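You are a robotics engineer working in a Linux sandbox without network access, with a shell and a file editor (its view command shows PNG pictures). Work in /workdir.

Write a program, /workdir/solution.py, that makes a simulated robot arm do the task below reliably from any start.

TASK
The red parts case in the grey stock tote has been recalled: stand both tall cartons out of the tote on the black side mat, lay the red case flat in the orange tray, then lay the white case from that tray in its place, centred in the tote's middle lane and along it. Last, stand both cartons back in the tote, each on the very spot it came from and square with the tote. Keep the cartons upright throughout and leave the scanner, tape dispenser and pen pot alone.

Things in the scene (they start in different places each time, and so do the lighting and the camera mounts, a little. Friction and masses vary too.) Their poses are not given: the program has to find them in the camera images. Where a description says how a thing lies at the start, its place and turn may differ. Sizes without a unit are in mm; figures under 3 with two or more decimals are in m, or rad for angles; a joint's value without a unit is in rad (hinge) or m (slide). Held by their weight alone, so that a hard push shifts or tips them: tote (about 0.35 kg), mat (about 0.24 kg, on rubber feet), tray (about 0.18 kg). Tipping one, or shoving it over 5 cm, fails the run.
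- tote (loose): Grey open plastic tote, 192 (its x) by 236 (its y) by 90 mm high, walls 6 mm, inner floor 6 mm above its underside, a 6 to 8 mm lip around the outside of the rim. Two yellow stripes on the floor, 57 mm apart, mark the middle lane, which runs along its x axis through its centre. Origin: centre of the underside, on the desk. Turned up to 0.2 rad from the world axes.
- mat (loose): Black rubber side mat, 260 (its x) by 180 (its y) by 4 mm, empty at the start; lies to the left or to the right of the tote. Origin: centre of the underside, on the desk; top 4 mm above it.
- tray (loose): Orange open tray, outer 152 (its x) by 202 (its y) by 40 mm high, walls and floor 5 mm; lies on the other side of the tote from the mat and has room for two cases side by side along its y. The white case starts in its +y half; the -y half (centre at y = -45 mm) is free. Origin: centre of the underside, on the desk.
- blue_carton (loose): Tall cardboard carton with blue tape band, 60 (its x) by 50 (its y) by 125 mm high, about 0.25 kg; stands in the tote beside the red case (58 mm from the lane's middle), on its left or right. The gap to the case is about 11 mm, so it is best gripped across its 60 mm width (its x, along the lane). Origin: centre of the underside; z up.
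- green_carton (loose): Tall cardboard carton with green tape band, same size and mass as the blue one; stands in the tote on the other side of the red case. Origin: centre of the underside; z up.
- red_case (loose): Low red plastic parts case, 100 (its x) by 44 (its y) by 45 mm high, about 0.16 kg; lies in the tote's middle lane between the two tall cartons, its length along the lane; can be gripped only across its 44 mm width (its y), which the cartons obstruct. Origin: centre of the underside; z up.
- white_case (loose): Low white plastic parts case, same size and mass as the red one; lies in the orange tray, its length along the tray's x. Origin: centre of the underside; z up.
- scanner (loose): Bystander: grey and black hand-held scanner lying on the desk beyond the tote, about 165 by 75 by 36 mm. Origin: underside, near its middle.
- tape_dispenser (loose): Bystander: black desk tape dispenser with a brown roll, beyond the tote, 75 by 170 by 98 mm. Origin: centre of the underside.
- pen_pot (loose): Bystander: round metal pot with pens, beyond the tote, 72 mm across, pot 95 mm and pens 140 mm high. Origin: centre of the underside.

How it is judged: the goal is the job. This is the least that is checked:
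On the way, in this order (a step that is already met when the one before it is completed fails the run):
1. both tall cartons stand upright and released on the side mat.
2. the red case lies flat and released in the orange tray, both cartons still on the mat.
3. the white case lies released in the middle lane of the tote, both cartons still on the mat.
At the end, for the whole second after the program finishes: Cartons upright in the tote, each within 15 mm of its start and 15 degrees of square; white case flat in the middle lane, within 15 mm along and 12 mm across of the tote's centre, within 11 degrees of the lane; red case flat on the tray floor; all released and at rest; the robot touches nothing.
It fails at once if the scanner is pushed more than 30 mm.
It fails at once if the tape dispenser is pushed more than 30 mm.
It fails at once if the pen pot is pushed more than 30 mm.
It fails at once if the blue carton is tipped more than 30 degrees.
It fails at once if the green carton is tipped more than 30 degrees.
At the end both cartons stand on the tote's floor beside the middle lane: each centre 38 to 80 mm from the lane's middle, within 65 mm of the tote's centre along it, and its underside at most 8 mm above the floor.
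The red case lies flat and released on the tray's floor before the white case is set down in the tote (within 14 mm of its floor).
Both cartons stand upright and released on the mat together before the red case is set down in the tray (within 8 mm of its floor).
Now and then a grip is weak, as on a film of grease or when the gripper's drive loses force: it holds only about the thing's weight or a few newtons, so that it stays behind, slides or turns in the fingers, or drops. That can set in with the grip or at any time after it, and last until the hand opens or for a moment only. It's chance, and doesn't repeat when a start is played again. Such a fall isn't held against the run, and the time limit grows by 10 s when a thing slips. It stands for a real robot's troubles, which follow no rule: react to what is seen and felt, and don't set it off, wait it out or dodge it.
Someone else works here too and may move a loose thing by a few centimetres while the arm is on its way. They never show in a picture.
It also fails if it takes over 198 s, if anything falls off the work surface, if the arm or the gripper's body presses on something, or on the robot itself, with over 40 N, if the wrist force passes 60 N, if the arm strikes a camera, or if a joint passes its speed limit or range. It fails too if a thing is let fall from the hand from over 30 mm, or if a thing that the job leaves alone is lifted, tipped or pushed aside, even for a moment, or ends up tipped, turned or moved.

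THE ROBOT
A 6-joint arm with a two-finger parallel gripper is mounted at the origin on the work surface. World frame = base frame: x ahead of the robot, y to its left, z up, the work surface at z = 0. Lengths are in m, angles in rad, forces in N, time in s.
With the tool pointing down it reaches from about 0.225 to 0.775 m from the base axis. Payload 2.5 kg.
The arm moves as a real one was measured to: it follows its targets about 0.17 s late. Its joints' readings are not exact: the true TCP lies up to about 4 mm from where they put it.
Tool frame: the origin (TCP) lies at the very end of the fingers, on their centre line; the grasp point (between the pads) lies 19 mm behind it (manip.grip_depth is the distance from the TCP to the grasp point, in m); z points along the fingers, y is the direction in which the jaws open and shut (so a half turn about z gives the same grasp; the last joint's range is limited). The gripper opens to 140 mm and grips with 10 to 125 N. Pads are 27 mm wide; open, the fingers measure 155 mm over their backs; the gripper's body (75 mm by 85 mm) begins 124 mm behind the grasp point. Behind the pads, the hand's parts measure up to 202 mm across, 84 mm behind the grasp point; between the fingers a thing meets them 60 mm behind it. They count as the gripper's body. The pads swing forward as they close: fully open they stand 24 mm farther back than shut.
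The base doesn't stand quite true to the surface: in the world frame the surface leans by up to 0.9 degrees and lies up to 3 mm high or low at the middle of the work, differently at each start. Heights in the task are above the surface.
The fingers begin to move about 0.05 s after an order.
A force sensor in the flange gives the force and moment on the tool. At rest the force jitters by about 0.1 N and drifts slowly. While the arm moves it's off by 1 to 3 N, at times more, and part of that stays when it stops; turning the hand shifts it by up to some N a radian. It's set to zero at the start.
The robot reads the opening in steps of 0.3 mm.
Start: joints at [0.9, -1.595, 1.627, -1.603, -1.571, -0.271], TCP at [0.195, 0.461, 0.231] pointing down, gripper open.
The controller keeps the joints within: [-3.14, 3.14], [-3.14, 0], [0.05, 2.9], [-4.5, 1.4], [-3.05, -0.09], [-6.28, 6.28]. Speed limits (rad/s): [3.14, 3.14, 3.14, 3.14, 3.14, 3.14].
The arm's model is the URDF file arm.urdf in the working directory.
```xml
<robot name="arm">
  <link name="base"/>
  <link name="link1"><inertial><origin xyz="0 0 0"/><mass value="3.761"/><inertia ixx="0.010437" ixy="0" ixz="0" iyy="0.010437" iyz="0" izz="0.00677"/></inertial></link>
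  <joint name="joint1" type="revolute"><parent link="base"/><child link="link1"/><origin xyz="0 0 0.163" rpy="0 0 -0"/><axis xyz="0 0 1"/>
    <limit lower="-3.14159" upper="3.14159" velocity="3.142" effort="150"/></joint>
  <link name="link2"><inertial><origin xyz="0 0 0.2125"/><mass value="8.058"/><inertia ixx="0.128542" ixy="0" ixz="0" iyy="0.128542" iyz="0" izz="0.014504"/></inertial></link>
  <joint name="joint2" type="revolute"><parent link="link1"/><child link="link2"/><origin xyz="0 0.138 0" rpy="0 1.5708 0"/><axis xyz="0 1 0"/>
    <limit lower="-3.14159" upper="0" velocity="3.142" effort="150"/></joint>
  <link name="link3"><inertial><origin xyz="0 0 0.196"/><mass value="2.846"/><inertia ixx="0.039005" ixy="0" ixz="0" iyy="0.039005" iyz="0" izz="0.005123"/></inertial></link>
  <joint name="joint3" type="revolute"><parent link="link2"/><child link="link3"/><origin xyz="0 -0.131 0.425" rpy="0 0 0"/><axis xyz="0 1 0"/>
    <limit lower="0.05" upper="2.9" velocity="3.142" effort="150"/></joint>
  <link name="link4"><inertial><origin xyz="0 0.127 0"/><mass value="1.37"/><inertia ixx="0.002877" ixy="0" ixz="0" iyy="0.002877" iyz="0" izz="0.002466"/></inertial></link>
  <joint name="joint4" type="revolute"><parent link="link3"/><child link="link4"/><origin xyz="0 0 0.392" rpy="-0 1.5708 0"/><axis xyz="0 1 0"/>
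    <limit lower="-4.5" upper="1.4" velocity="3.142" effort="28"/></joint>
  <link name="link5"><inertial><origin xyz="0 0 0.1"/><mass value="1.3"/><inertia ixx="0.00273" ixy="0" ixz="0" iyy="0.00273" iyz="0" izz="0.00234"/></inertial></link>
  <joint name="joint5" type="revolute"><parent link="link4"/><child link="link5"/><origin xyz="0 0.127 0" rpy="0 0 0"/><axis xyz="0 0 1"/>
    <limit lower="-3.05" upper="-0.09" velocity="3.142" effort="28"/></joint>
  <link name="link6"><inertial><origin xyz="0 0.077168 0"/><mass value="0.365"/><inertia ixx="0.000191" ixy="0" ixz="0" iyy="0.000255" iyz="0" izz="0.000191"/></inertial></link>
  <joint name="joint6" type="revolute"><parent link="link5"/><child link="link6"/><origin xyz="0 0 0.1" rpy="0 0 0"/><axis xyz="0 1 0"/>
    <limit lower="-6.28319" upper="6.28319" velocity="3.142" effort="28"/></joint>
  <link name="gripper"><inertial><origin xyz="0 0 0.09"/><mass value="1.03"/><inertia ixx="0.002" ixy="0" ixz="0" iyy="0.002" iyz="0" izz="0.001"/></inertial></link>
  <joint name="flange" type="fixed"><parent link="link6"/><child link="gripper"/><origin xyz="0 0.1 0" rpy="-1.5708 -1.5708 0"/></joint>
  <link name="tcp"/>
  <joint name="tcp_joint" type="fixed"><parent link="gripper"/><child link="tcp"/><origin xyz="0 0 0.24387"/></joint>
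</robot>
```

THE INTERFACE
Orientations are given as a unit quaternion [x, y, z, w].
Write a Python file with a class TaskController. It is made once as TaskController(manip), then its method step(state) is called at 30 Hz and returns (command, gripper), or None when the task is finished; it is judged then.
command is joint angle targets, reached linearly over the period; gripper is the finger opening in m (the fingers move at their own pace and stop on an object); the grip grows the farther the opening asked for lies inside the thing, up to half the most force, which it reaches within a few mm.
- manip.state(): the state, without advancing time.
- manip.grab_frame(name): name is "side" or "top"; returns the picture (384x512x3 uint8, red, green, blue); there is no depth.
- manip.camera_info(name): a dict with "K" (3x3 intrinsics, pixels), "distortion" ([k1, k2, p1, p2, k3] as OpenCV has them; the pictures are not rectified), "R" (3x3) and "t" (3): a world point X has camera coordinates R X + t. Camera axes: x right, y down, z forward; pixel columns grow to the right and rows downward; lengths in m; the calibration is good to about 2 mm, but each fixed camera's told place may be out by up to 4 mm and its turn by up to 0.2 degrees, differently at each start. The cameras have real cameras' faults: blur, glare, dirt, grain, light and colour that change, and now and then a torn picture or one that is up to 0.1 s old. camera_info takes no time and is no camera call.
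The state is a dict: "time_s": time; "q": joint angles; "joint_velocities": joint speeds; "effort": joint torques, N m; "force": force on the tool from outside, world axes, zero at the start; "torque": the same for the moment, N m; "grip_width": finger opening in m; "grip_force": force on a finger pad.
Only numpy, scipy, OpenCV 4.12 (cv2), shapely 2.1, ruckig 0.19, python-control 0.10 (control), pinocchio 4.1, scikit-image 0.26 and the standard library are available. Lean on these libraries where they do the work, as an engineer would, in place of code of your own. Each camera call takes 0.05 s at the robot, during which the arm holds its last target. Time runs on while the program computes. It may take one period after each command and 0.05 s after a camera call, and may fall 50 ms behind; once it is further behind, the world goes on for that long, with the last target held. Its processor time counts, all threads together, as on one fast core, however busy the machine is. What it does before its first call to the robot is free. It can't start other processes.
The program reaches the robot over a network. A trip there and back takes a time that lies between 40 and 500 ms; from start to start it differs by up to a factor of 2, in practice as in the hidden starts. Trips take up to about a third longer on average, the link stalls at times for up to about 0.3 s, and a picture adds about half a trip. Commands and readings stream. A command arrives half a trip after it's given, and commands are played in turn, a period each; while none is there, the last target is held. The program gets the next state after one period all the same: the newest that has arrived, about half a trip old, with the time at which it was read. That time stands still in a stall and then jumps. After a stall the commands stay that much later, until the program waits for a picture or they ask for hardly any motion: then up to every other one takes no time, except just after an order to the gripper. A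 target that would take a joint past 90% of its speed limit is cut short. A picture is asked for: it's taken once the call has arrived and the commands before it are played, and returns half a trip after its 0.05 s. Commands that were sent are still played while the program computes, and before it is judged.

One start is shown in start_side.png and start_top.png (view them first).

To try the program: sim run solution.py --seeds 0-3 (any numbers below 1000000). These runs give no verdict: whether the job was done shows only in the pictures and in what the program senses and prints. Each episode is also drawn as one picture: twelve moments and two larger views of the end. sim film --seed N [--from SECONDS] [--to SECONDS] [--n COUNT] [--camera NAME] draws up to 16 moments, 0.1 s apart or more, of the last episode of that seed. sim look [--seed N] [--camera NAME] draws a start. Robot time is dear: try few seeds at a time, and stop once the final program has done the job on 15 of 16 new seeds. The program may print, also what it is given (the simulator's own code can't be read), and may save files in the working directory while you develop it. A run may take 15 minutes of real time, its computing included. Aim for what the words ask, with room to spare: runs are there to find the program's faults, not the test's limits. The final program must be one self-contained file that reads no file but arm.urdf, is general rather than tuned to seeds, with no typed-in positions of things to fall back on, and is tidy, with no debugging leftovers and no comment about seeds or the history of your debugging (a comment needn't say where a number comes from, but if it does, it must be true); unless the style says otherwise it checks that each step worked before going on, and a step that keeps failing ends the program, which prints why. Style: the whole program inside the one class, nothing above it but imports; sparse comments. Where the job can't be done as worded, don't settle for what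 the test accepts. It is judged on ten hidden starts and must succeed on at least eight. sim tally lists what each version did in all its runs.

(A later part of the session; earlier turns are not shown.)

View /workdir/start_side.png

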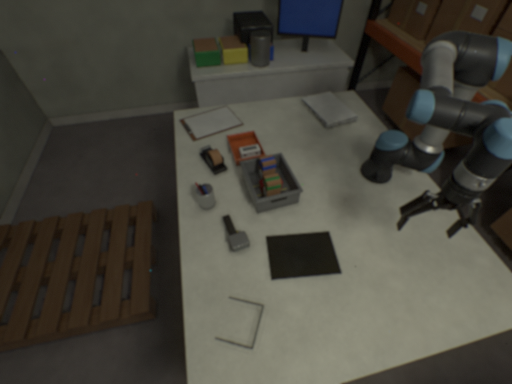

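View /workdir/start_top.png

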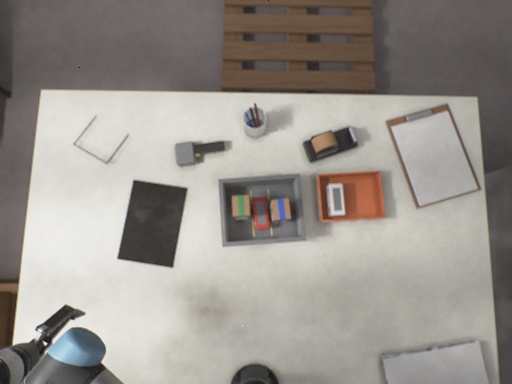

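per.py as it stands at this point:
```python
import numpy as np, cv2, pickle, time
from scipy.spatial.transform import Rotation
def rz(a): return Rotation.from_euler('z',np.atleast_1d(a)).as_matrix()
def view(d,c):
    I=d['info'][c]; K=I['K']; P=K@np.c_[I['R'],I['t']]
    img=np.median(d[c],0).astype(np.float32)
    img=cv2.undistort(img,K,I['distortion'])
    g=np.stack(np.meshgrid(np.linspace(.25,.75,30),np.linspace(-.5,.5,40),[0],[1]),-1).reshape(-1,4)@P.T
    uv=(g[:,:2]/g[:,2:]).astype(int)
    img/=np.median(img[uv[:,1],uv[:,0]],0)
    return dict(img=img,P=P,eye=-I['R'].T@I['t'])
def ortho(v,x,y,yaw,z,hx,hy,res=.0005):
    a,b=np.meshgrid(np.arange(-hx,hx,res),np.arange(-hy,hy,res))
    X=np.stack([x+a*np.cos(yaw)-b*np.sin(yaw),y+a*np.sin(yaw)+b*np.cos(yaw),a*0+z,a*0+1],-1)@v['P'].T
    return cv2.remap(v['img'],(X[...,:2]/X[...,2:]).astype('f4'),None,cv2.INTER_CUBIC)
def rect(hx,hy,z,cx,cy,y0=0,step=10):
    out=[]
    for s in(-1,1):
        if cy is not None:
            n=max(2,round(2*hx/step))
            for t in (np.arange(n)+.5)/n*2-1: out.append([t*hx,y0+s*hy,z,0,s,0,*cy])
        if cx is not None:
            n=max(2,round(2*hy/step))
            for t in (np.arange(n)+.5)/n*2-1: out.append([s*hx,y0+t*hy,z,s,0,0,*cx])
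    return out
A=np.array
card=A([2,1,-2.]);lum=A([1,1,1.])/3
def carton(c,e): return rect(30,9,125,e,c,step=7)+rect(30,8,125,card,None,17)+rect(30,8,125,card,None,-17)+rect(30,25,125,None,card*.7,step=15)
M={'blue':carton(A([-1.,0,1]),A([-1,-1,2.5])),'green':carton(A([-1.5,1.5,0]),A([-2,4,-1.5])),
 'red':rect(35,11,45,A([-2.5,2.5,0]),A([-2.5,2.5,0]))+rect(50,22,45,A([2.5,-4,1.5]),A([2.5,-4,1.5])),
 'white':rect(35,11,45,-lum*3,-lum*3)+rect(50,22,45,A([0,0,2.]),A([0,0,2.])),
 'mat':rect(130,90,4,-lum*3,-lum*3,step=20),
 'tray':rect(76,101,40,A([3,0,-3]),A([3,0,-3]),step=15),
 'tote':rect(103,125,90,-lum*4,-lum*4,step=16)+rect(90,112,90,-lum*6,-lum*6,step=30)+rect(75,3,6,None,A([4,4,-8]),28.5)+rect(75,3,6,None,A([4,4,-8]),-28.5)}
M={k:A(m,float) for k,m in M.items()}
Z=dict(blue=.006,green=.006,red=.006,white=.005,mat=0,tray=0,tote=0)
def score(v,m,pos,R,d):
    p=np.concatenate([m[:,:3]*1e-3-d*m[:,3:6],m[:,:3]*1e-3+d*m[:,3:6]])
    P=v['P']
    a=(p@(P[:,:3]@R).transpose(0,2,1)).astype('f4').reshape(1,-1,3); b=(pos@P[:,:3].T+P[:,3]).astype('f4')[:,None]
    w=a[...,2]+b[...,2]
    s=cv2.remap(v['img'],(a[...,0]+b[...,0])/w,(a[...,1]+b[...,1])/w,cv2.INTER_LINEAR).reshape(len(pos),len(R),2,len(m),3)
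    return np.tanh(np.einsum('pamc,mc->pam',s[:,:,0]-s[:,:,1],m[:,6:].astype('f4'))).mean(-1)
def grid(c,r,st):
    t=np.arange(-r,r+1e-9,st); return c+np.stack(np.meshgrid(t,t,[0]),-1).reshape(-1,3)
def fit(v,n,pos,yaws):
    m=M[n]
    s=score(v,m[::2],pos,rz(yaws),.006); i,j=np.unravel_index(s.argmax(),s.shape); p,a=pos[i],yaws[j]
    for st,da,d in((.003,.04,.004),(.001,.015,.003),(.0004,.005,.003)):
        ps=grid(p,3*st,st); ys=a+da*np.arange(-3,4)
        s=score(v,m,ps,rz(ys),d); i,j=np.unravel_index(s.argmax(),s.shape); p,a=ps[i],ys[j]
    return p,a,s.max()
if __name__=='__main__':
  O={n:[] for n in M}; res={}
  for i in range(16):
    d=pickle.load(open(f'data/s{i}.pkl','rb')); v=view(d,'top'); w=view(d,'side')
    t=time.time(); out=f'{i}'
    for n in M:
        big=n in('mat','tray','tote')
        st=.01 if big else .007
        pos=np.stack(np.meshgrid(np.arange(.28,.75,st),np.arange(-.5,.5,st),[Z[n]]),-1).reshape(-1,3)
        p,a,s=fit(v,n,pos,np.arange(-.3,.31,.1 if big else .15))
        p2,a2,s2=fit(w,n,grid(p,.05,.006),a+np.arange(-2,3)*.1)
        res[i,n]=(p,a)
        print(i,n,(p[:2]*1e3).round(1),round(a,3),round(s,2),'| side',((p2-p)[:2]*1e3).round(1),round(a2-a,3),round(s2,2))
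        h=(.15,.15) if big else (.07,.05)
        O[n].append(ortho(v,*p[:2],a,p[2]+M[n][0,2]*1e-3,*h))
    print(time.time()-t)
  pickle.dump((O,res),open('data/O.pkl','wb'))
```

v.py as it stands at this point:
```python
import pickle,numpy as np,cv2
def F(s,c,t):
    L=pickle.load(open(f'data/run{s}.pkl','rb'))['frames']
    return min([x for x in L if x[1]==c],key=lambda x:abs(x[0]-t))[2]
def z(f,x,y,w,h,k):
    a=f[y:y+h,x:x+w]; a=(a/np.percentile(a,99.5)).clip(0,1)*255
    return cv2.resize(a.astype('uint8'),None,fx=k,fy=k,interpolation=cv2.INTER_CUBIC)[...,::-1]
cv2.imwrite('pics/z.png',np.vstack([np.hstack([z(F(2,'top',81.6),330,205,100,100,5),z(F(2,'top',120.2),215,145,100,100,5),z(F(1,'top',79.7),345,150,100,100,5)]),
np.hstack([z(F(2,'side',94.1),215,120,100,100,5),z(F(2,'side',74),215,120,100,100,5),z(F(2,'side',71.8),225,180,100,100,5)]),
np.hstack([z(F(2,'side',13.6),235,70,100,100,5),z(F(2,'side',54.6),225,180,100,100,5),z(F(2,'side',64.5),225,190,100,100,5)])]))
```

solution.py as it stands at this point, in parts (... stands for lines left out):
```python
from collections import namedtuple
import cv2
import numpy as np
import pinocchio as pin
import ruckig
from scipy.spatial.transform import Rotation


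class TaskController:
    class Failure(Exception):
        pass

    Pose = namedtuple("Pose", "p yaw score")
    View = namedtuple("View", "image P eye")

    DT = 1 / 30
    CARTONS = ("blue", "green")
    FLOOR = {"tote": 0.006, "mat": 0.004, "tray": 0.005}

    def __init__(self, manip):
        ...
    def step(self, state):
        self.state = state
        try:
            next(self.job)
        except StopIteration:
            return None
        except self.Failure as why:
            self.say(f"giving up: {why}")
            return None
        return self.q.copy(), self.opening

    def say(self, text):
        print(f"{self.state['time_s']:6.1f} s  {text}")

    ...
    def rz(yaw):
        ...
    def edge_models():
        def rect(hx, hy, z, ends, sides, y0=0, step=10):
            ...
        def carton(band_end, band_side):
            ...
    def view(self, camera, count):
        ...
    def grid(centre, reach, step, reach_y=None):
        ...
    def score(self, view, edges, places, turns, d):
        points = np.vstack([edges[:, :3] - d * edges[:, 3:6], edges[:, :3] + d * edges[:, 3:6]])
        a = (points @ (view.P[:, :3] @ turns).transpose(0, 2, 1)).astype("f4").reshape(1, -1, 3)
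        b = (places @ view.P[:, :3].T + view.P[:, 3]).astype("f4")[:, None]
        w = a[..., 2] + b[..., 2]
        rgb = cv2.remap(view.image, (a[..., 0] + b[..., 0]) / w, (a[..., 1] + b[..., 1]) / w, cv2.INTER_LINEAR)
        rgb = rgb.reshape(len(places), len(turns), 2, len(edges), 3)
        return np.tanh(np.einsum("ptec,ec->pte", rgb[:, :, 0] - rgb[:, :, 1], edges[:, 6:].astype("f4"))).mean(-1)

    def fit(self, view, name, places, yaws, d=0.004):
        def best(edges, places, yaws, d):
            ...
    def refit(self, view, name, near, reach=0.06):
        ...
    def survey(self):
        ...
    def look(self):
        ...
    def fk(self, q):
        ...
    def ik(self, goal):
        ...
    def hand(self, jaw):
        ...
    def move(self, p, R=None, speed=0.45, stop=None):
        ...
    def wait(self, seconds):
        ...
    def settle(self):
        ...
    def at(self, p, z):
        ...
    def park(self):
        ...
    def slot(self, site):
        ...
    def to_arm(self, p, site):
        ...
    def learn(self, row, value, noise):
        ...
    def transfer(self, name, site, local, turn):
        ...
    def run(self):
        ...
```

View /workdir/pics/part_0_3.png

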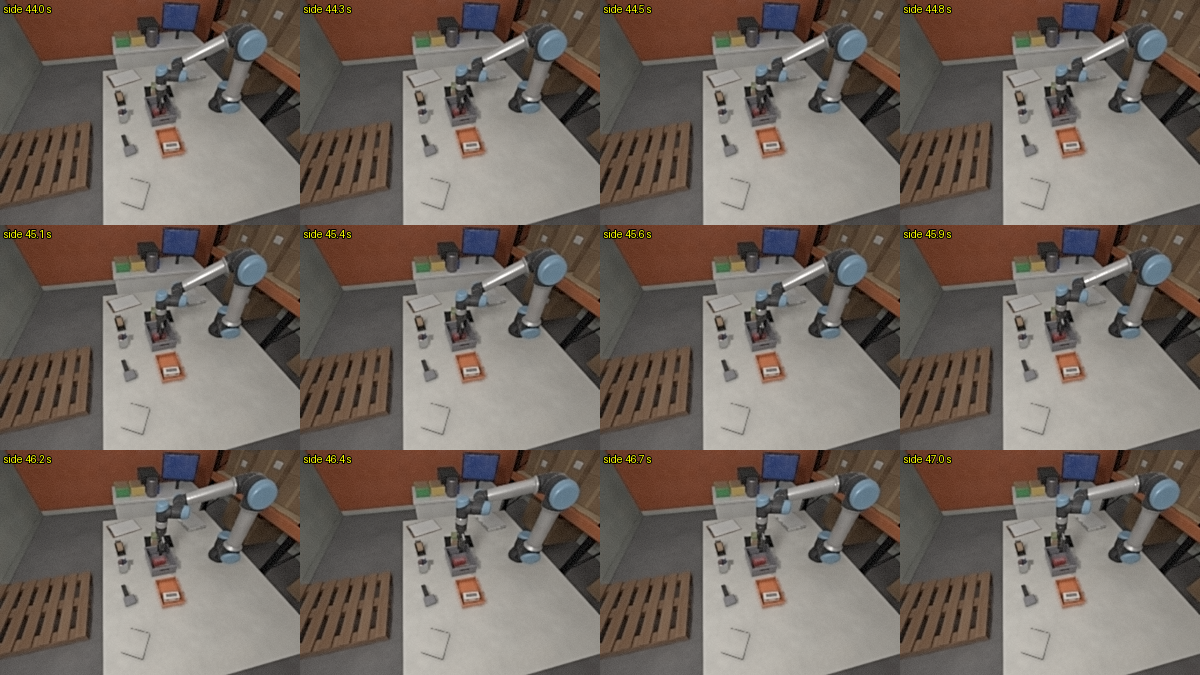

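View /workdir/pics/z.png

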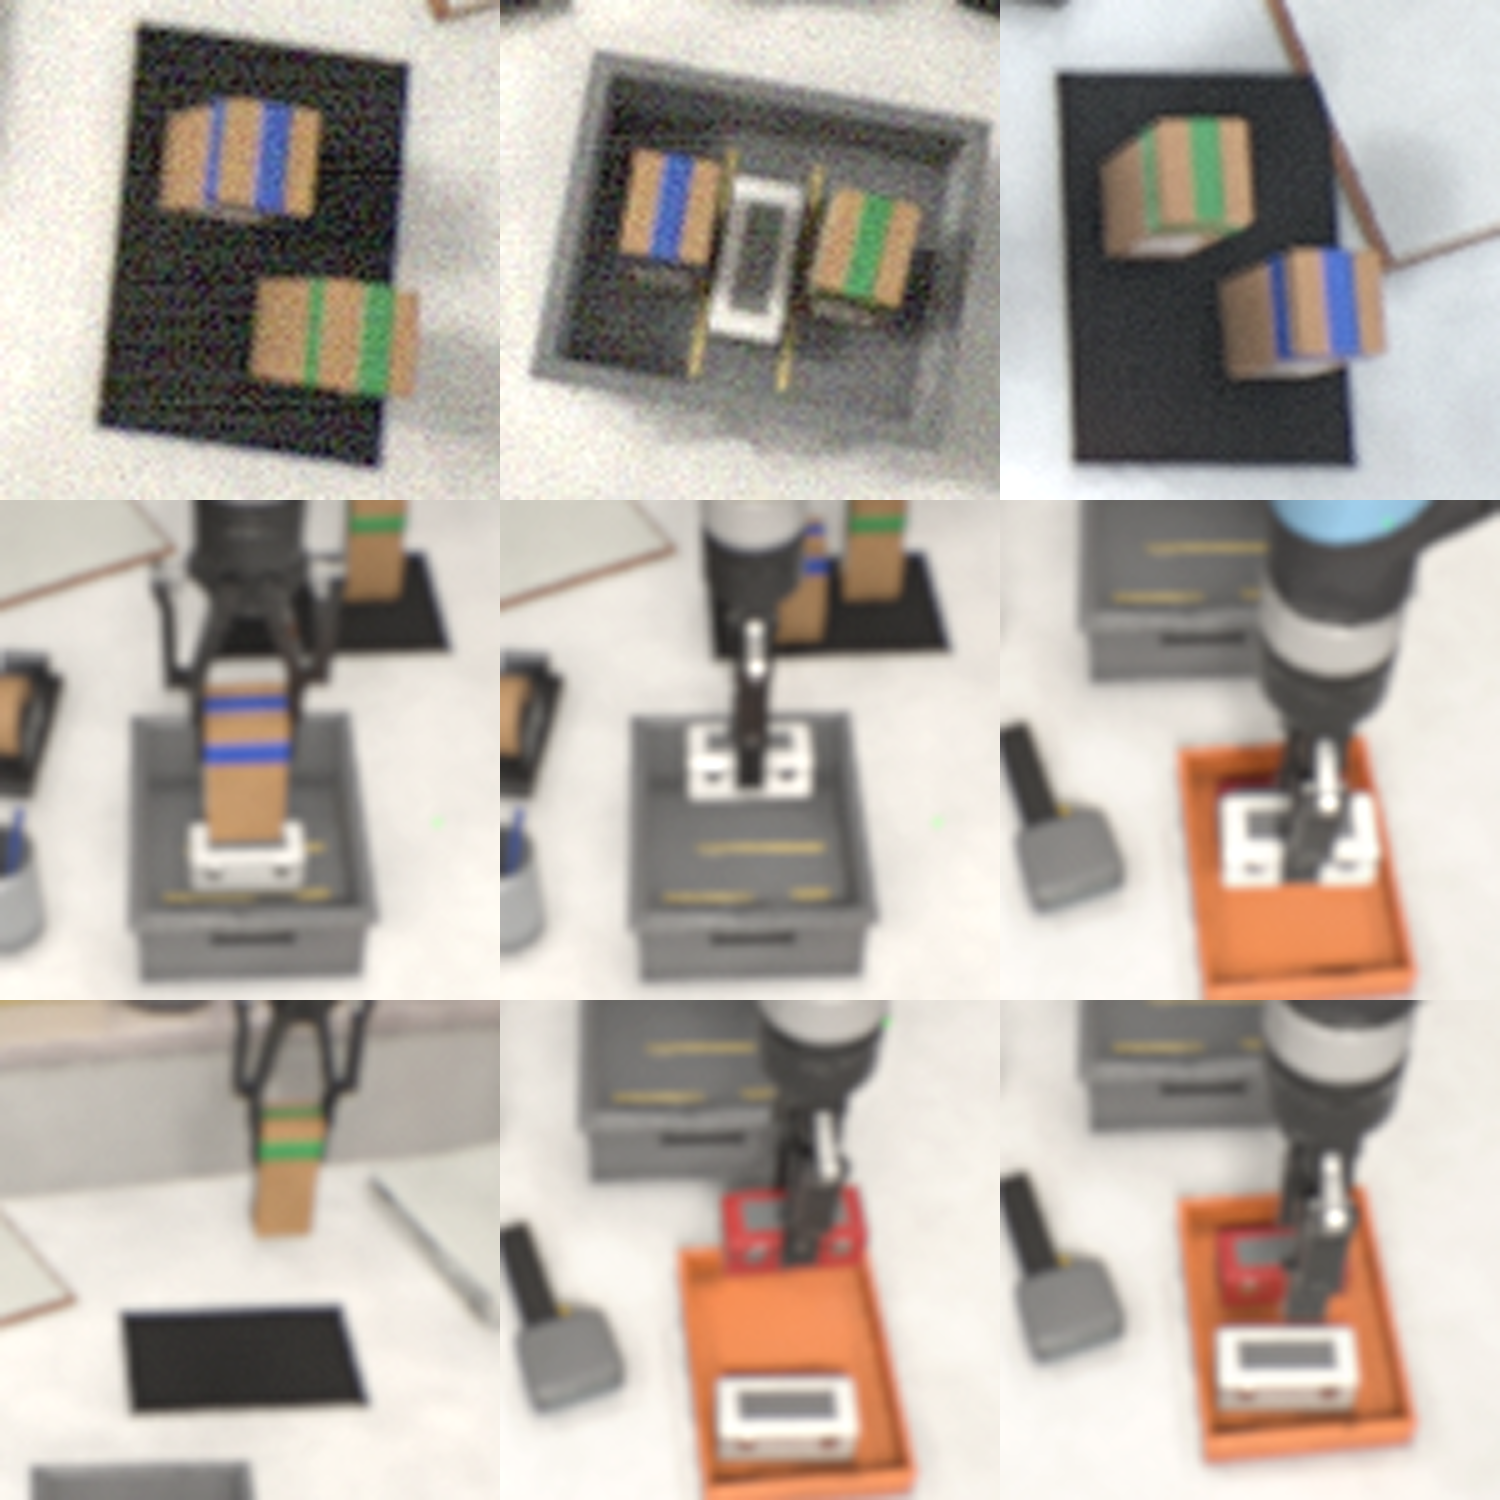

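```bash
cd /workdir; cat > v.py <<'E'
import pickle,numpy as np,cv2,matplotlib.pyplot as plt
from per import view,rz
# torn frames?
bad=[]
for i in range(16):
    d=pickle.load(open(f'data/s{i}.pkl','rb'))
    for c in('top','side'):
        f=np.array([cv2.GaussianBlur(x.astype('f4'),(0,0),1.5) for x in d[c]]); m=np.median(f,0)
        e=[np.abs(x-m).mean((1,2)).max() for x in f]
        if max(e)>4: bad.append((i,c,np.round(e,1)))
for s in range(3):
    L=pickle.load(open(f'data/run{s}.pkl','rb')); F=L['frames']
    for a,b in zip(F,F[1:]):
        if a[1]==b[1] and a[4]==b[4]:
            e=np.abs(cv2.GaussianBlur(a[2].astype('f4')-b[2],(0,0),1.5)).mean((1,2)).max()
            if e>4: bad.append((s,a[0],e))
    S=L['steps']; v=np.array([x[0]['joint_velocities'] for x in S]); k=np.unravel_index(np.abs(v).argmax(),v.shape); print(s,S[k[0]][0]['time_s'],k[1],v[k],S[k[0]][3])
print(bad)
# carton faces
import solution
L=pickle.load(open('data/run1.pkl','rb')); 
fr=[x for x in L['frames'] if x[1]=='top' and 78<x[0]<82]
v=view({'info':L['info'],'top':[x[2] for x in fr]},'top')
class M: pass
c=solution.TaskController(M()); V=c.View(v['img'],v['P'],v['eye'])
f,ax=plt.subplots(2,3,figsize=(15,9))
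for k,n in enumerate(('blue','green')):
    p=c.fit(V,n,c.grid([.56,-.39,.004],.1,.004),np.arange(-2,3)*.1); print(p)
    a,z=np.meshgrid(np.arange(-.05,.05,.0005),np.arange(-.02,.15,.0005))
    for j,X in enumerate((np.stack([a,a*0+.025,z],-1),np.stack([a*0-.03,a,z],-1))):
        X=(X@rz(p.yaw)[0].T+p.p)@v['P'][:,:3].T+v['P'][:,3]
        o=cv2.remap(v['img'],(X[...,:2]/X[...,2:]).astype('f4'),None,cv2.INTER_CUBIC)
        ax[k,j].imshow(o.clip(0,1),extent=(-50,50,-20,150),origin='lower')
        if j==0: ax[k,2].plot(z[:,0]*1e3,o[:,60:140].mean(1)); ax[k,2].grid()
plt.savefig('pics/z.png')
E
python3 v.py
```

View /workdir/pics/z.png

```text
0 78.6083 5 1.5016835036483522 [ 0.33662027 -0.18317442  0.2140971 ]
1 42.4 5 2.3816984410408972 [ 0.35623271 -0.13573253  0.22727228]
2 83.6417 5 1.3632923369087835 [ 0.3889437  -0.24932898  0.20456045]
[(0, 'side', array([0. , 4.3, 1.3], dtype=float32)), (1, 'side', array([2.4, 6.4, 3.7], dtype=float32)), (2, 'top', array([3.1, 5.5, 3.2], dtype=float32)), (4, 'top', array([7. , 4.3, 7.2], dtype=float32)), (4, 'side', array([4. , 4.5, 2.8], dtype=float32)), (6, 'top', array([6.2, 3.4, 5.9], dtype=float32)), (6, 'side', array([ 9.2,  9.6, 21.6], dtype=float32)), (7, 'side', array([0.3, 1. , 5.7], dtype=float32)), (8, 'top', array([11.5, 10.7, 11.1], dtype=float32)), (9, 'side', array([2.6, 2.7, 4.1], dtype=float32)), (11, 'side', array([4.9, 0.4, 4.6], dtype=float32)), (12, 'side', array([19.1, 16.1, 18.4], dtype=float32)), (14, 'top', array([17.2,  7. ,  3.3], dtype=float32)), (14, 'side', array([0.9, 0.9, 4.2], dtype=float32)), (15, 'side', array([2.6, 4.9, 0. ], dtype=float32)), (2, 0.2, np.float32(6.021028)), (2, 22.825, np.float32(6.2942677)), (2, 42.4583, np.float32(6.179709)), (2, 61.7167, np.float32(6.0798287)), (2, 120.25, np.float32(6.408178))]
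Pose(p=array([ 0.524 , -0.4284,  0.004 ]), yaw=np.float64(-0.018), score=np.float32(0.37648004))
Pose(p=array([ 0.6034, -0.3576,  0.004 ]), yaw=np.float64(-0.013999999999999999), score=np.float32(0.3958679))
```

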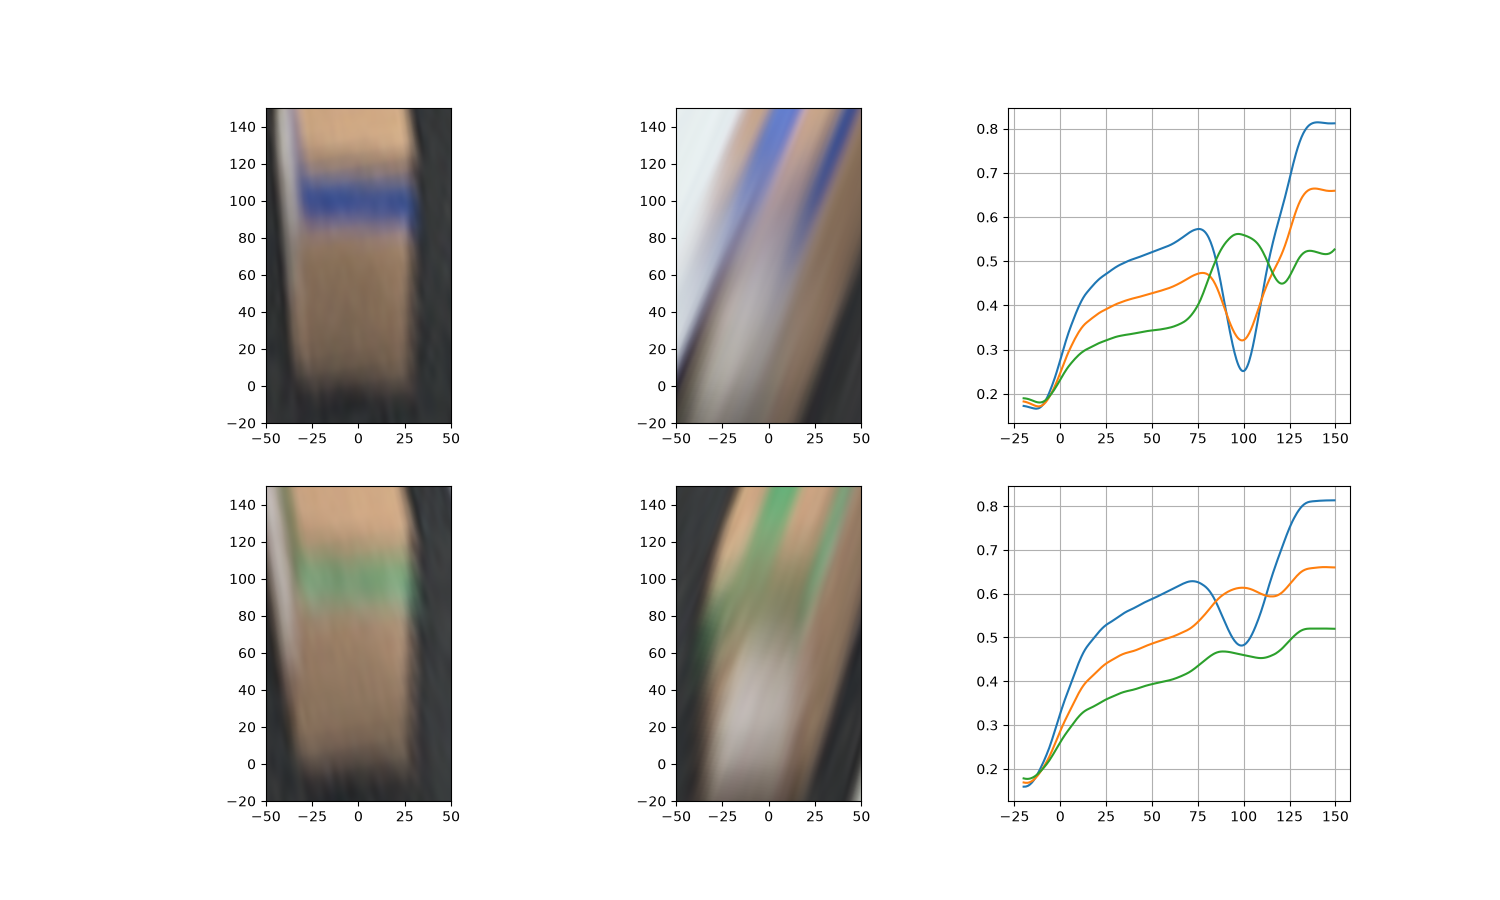

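```bash
cd /workdir; cp solution.py v1.py; cat > solution.py <<'E'
from collections import namedtuple

import cv2
import numpy as np
import pinocchio as pin
import ruckig
from scipy.spatial.transform import Rotation
from shapely import MultiPoint, Point, Polygon


class TaskController:
    """Swaps the recalled case. Things are found by fitting their edges in the pictures; after
    every transfer the scene is measured again and the next transfer is chosen from it."""

    class Failure(Exception):
        """The job cannot go on."""

    class Retry(Exception):
        """This attempt is abandoned."""

    Pose = namedtuple("Pose", "p yaw score")
    View = namedtuple("View", "image P eye blur")
    Grip = namedtuple("Grip", "width jaw height carry gap")

    DT = 1 / 30
    CARTONS = ("blue", "green")
    CASES = ("red", "white")
    SIZE = {"blue": (0.06, 0.05, 0.125), "green": (0.06, 0.05, 0.125),
            "red": (0.1, 0.044, 0.045), "white": (0.1, 0.044, 0.045),
            "tote": (0.204, 0.25, 0.09), "mat": (0.26, 0.18, 0.004), "tray": (0.152, 0.202, 0.04)}
    INSIDE = {"tote": (0.18, 0.224), "mat": (0.26, 0.18), "tray": (0.142, 0.192)}
    FLOOR = {"tote": 0.006, "mat": 0.004, "tray": 0.005, "desk": 0.0}
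    CARTON_GRIP = Grip(width=0.06, jaw=0.0, height=0.075, carry=0.22, gap=0.014)
    CASE_GRIP = Grip(width=0.044, jaw=np.pi / 2, height=0.015, carry=0.15, gap=0.014)
    FINGER = (0.008, 0.027)
    TRAVEL_Z = 0.18
    MIN_SCORE = 0.2
    MAX_TRIES = 5

    def __init__(self, manip):
        cv2.setNumThreads(1)
        self.model = pin.buildModelFromUrdf("arm.urdf")
        self.data = self.model.createData()
        self.tcp_id = self.model.getFrameId("tcp")
        self.edges = self.edge_models()
        self.manip = manip
        self.seen, self.side_seen, self.site = {}, {}, {}
        self.held = None
        self.opening = 0.14
        # Arm minus top-camera coordinates at each site, and their covariance.
        self.offset = np.zeros(12)
        self.doubt = 1e-6 * (np.kron(np.ones((4, 4)), np.diag([5, 5, 3]) ** 2) + np.diag([2, 2, 2.5] * 4) ** 2)
        self.job = self.run()

    def step(self, state):
        self.state = state
        try:
            next(self.job)
        except StopIteration:
            return None
        except self.Failure as why:
            self.say(f"giving up: {why}")
            return None
        return self.q.copy(), self.opening

    def say(self, text):
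        print(f"{self.state['time_s']:6.1f} s  {text}")

    # Geometry

    @staticmethod
    def rz(yaw):
        return Rotation.from_euler("z", yaw).as_matrix()

    @staticmethod
    def wrap(angle, centre=0.0):
        return centre + (angle - centre + np.pi / 2) % np.pi - np.pi / 2

    @staticmethod
    def grid(centre, reach, step, reach_y=None):
        axes = [step * np.arange(-round(r / step), round(r / step) + 1) for r in (reach, reach_y or reach)]
        return np.asarray(centre) + np.stack(np.meshgrid(*axes, [0]), -1).reshape(-1, 3)

    @staticmethod
    def corners(size):
        return np.array([(x, y, z) for z in (0, 1) for x, y in ((.5, .5), (-.5, .5), (-.5, -.5), (.5, -.5))]) * size

    def outline(self, p, yaw, size):
        return Polygon((p + self.corners((*size[:2], 0))[:4] @ self.rz(yaw).T)[:, :2])

    def local(self, name, site):
        thing, base = self.seen[name], self.seen[site]
        return ((thing.p - base.p) @ self.rz(base.yaw))[:2], self.wrap(thing.yaw - base.yaw)

    def grip_for(self, name):
        return self.CARTON_GRIP if name in self.CARTONS else self.CASE_GRIP

    # Vision

    @staticmethod
    def edge_models():
        """Rows of point, outward direction, face normal and the colour step expected across the edge."""
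        X, Y, Z = np.eye(3)

        def line(a, b, out, face, colour, step=10):
            a, b = np.array(a), np.array(b)
            n = max(1, round(np.linalg.norm(b - a) / step))
            return [np.r_[1e-3 * (a + t * (b - a)) * m, out * m, face * m, colour]
                    for t in (np.arange(n) + 0.5) / n for m in ((1, 1, 1), (-1, 1, 1), (1, -1, 1), (-1, -1, 1))]

        def lid(x, y, z, colour, step=10):
            return line((0, y, z), (x, y, z), Y, Z, colour, step) + line((x, 0, z), (x, y, z), X, Z, colour, step)

        def ring(x, y, z, out, colour, step=10):
            return line((0, y, z), (x, y, z), out, Y, colour, step) + line((x, 0, z), (x, y, z), out, X, colour, step)

        def posts(x, y, low, high, colour, step):
            return line((x, y, low), (x, y, high), X, Y, colour, step) + line((x, y, low), (x, y, high), Y, X, colour, step)

        def walls(x, y, z, colour, step):
            return ring(x, y, 0, -Z, colour, step) + posts(x, y, 0, z, colour, step)

        def carton(band_end, band_side):
            card = np.array([2, 1, -2])
            return (line((0, 10, 125), (30, 10, 125), Y, Z, band_side, 7) + line((30, 0, 125), (30, 10, 125), X, Z, band_end, 5)
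                    + line((30, 10, 125), (30, 25, 125), X, Z, card, 7) + line((0, 25, 125), (30, 25, 125), Y, Z, 0.7 * card, 15)
                    + ring(30, 25, 110, Z, band_side) + ring(30, 25, 88, -Z, band_side)
                    + posts(30, 25, 88, 110, band_end, 20) + walls(30, 25, 88, card, 25))

        dark, yellow, orange, red, white = -np.ones(3), (5, 5, -10), (3, 0, -3), (2.5, -4, 1.5), (0, 0, 2)
        models = {
            "blue": carton((-1, -1, 2.5), (-1, 0, 1)),
            "green": carton((-2, 4, -1.5), (-1.5, 1.5, 0)),
            "red": lid(35, 11, 45, (-2.5, 2.5, 0)) + lid(50, 22, 45, red) + walls(50, 22, 45, red, 15),
            "white": lid(35, 11, 45, dark) + lid(50, 22, 45, white) + walls(50, 22, 45, white, 15),
            "mat": lid(130, 90, 4, dark, 20),
            "tray": lid(76, 101, 40, orange, 15) + walls(76, 101, 40, orange, 20),
            "tote": (lid(102, 125, 90, 1.3 * dark, 16) + lid(90, 112, 90, 2 * dark, 16) + walls(96, 118, 80, dark, 16)
                     + line((0, 31.5, 6), (75, 31.5, 6), Y, Z, yellow) + line((0, 25.5, 6), (75, 25.5, 6), -Y, Z, yellow)),
        }
        return {name: np.array(rows) for name, rows in models.items()}

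    def view(self, camera, count=1):
        info = self.manip.camera_info(camera)
        frames = [self.manip.grab_frame(camera) for _ in range(count)]
        image = cv2.undistort(np.median(frames, 0).astype("f4"), info["K"], info["distortion"])
        P = info["K"] @ np.c_[info["R"], info["t"]]
        u, v = self.project(P, self.grid((0.5, 0, 0), 0.25, 0.02, 0.5)).astype(int).T
        image /= np.percentile(image[v, u], 60, axis=0).astype("f4")
        return self.View(image, P, -info["R"].T @ info["t"], 0.003 if camera == "top" else 0.005)

    @staticmethod
    def project(P, points):
        uvw = points @ P[:, :3].T + P[:, 3]
        return uvw[:, :2] / uvw[:, 2:]

    def best(self, view, name, places, turns, blur=None):
        """The place and turn whose edges show the expected colour steps best, and its score."""
        edges, d = self.edges[name], blur or view.blur
        sight = view.eye - places.mean(0)
        weight = np.clip(3 * (sight @ turns @ edges[:, 6:9].T / np.linalg.norm(sight) - 0.2), 0, 1).astype("f4")
        edges, weight = edges[weight.any(0)], weight[:, weight.any(0)]
        points = np.vstack([edges[:, :3] - d * edges[:, 3:6], edges[:, :3] + d * edges[:, 3:6]])
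        a = (points @ (view.P[:, :3] @ turns).transpose(0, 2, 1)).astype("f4").reshape(1, -1, 3)
        b = (places @ view.P[:, :3].T + view.P[:, 3]).astype("f4")[:, None]
        w = a[..., 2] + b[..., 2]
        rgb = cv2.remap(view.image, (a[..., 0] + b[..., 0]) / w, (a[..., 1] + b[..., 1]) / w, cv2.INTER_LINEAR)
        rgb = rgb.reshape(len(places), len(turns), 2, len(edges), 3)
        match = np.tanh(np.einsum("ptec,ec->pte", rgb[:, :, 0] - rgb[:, :, 1], edges[:, 9:].astype("f4")))
        score = np.einsum("pte,te->pt", np.nan_to_num(match), weight) / weight.sum(1)
        i, j = np.unravel_index(score.argmax(), score.shape)
        return i, j, float(score[i, j])

    def fit(self, view, name, places, yaws, blur=None):
        for step, turn in ((0.003, 0.03), (0.001, 0.012), (0.0004, 0.004), (0, 0)):
            i, j, score = self.best(view, name, places, self.rz(yaws), blur)
            if not step:
                return self.Pose(places[i], yaws[j], score)
            places, yaws, blur = self.grid(places[i], 3 * step, step), yaws[j] + turn * np.arange(-3, 4), None

    def refit(self, view, name, near, reach, turns=4):
        turn = 0.04 if name in self.INSIDE else 0.1
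        return self.fit(view, name, self.grid(near.p, reach, 0.004), near.yaw + turn * np.arange(-turns, turns + 1))

    def search(self, view, name, yaws):
        return self.fit(view, name, self.grid((0.525, 0, 0), 0.275, 0.007, 0.54), yaws, 0.006)

    def screened(self, view, name):
        """The view with the tote blanked where it stands in front of the thing."""
        tote = self.seen["tote"]
        if "tote" in (name, self.site.get(name)) or self.seen[name].p[1] > tote.p[1]:
            return view
        box = tote.p + self.corners(np.add(self.SIZE["tote"], (0.01, 0.01, 0.008))) @ self.rz(tote.yaw).T
        hull = cv2.convexHull(self.project(view.P, box).round().astype("i4"))
        mask = cv2.fillConvexPoly(np.zeros(view.image.shape[:2], "u1"), hull, 1)
        return view._replace(image=np.where(mask[..., None], np.nan, view.image))

    def side_fit(self, view, name, near, reach):
        return self.refit(self.screened(view, name), name, near, reach, turns=1)
E
cat > t1.py <<'E'
import pickle,numpy as np,time,sys
import solution
class M:
    def camera_info(s,c): return s.info[c]
    def grab_frame(s,c): return s.fr.pop(0)
m=M(); c=solution.TaskController(m)
for i in range(16):
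    d=pickle.load(open(f'data/s{i}.pkl','rb')); m.info=d['info']; m.fr=d['top']+d['side']
    t=time.time(); top=c.view('top',3); side=c.view('side'); c.site={'blue':'tote','green':'tote','red':'tote','white':'tray'}
    for n in ('mat','tray','blue','green','red','white'):
        p=c.search(top,n,np.arange(-2,3)*.13)
        z=c.FLOOR.get(c.site.get(n),0); c.seen[n]=c.refit(top,n,p._replace(p=p.p+[0,0,z]),.008,1)
    r=c.seen['red']; c.seen['tote']=c.refit(top,'tote',r._replace(p=r.p*[1,1,0]),.03)
    print(i,round(time.time()-t,2),end=' ')
    for n in c.seen:
        if n=='red': continue
        a=c.side_fit(side,n,c.seen[n],.008); b=c.side_fit(side,n,c.seen[n],.05)
        print(f'{n} {c.seen[n].score:.2f}/{a.score:.2f} {((a.p-c.seen[n].p)[:2]*1e3).round().astype(int)}',f'!!{np.linalg.norm(a.p-b.p)*1e3:.0f},{b.score:.2f}' if np.linalg.norm(a.p-b.p)>.002 else '',end='')
    print()
E
python3 t1.py
```

```text
Traceback (most recent call last):
  File "/workdir/t1.py", line 6, in <module>
    m=M(); c=solution.TaskController(m)
             ~~~~~~~~~~~~~~~~~~~~~~~^^^
  File "/workdir/solution.py", line 53, in __init__
    self.job = self.run()
               ^^^^^^^^
AttributeError: 'TaskController' object has no attribute 'run'
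```

```bash
cd /workdir; sed -i 's/^m=M(); /solution.TaskController.run=lambda s:0\nm=M(); /' t1.py; python3 t1.py
```

```text
0 0.59 mat 0.83/0.61 [-3  4] tray 0.67/0.62 [-6 -4] blue 0.52/0.41 [-6 -1] green 0.46/0.36 [-5  2] white 0.82/0.73 [-8 -5] tote 0.32/0.37 [-7 -3] 
1 0.47 mat 0.82/0.74 [ 3 -5] tray 0.62/0.76 [ 6 -4] blue 0.44/0.35 [ 3 -4] green 0.41/0.33 [ 3 -6] white 0.67/0.74 [ 4 -7] tote 0.46/0.38 [ 3 -5] 
2 0.51 mat 0.86/0.70 [ 7 15] tray 0.67/0.71 [3 9] blue 0.46/0.34 [2 6] green 0.42/0.29 [5 8] white 0.76/0.72 [0 1] tote 0.47/0.51 [5 5] 
3 0.48 mat 0.83/0.53 [-1  8] tray 0.72/0.70 [3 7] blue 0.45/0.33 [-1  4] green 0.49/0.40 [1 4] white 0.79/0.74 [1 4] tote 0.48/0.24 [2 5] 
4 0.49 mat 0.89/0.83 [6 3] tray 0.61/0.61 [3 2] blue 0.44/0.32 [0 0] green 0.41/0.26 [ 4 -1] white 0.72/0.74 [ 0 -1] tote 0.53/0.47 [3 0] 
5 0.48 mat 0.88/0.91 [ 0 -2] tray 0.69/0.49 [6 3] !!22,0.48blue 0.43/0.35 [4 4] green 0.42/0.39 [3 1] white 0.74/0.43 [3 2] tote 0.42/0.39 [5 0] 
6 0.49 mat 0.91/0.95 [2 2] tray 0.64/0.38 [0 4] blue 0.42/0.28 [-1  1] green 0.45/0.29 [1 0] white 0.73/0.34 [0 1] tote 0.60/0.41 [-1 -3] 
7 0.51 mat 0.87/0.74 [4 4] tray 0.58/0.63 [4 1] blue 0.46/0.33 [ 2 -1] green 0.43/0.34 [4 1] white 0.70/0.71 [ 0 -2] tote 0.43/0.42 [2 0] 
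8 0.47 mat 0.87/0.91 [-3 -2] tray 0.62/0.47 [-1 -4] blue 0.41/0.26 [-3 -4] green 0.44/0.25 [-3 -4] white 0.69/0.32 [-2 -6] tote 0.47/0.34 [ 0 -3] 
9 0.49 mat 0.89/0.94 [-2  3] tray 0.58/0.40 [ 3 14] blue 0.46/0.35 [-1  6] green 0.49/0.34 [-1  6] white 0.65/0.33 [0 7] tote 0.54/0.35 [-1  3] 
10 0.48 mat 0.85/0.61 [ 1 10] tray 0.67/0.66 [-2  6] blue 0.40/0.26 [-1  4] green 0.42/0.27 [-1  5] white 0.76/0.72 [-4  3] tote 0.51/0.38 [-3  3] 
11 0.51 mat 0.79/0.87 [9 2] tray 0.54/0.52 [10  2] blue 0.46/0.27 [8 0] green 0.41/0.25 [8 0] white 0.56/0.34 [8 0] tote 0.34/0.40 [7 0] 
12 0.49 mat 0.91/0.56 [ 0 -2] tray 0.63/0.70 [1 4] blue 0.49/0.30 [ 2 -3] green 0.51/0.27 [ 1 -3] white 0.69/0.69 [-1  1] tote 0.43/0.33 [-3 -4] 
13 0.5 mat 0.87/0.80 [-4 -1] tray 0.54/0.64 [-4 -1] blue 0.44/0.40 [-6 -2] green 0.40/0.40 [-3 -3] white 0.67/0.69 [-7 -5] tote 0.50/0.43 [-1  1] 
14 0.5 mat 0.86/0.86 [ 5 -2] tray 0.57/0.47 [ 4 -1] blue 0.49/0.27 [ 4 -4] green 0.50/0.32 [ 5 -5] white 0.70/0.26 [ 5 -3] tote 0.39/0.36 [ 5 -5] 
15 0.51 mat 0.86/0.80 [-1  1] tray 0.62/0.42 [ 6 11] blue 0.47/0.27 [0 2] green 0.41/0.11 [-2  5] white 0.75/0.38 [1 7] tote 0.46/0.36 [-2  3]
```

```bash
cd /workdir; cat > v.py <<'E'
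import pickle,glob,cv2,numpy as np
def L(i): return pickle.load(open(f'data/s{i}.pkl','rb'))
def z(i,c,x,y,w,h,k,j=0):
    a=L(i)[c][j][y:y+h,x:x+w]; a=(a/np.percentile(a,99.5)).clip(0,1)*255
    return cv2.resize(a.astype('uint8'),None,fx=k,fy=k,interpolation=cv2.INTER_CUBIC)[...,::-1]
cv2.imwrite('pics/z.png',np.vstack([np.hstack([z(15,'side',190,120,120,120,4),z(5,'side',200,120,120,120,4),z(14,'side',200,120,120,120,4)]),np.hstack([z(6,'side',0,0,480,384,1,2),z(14,'top',0,0,480,384,1,0),z(12,'side',0,0,480,384,1,0)])]))
E
python3 v.py
```

View /workdir/pics/z.png

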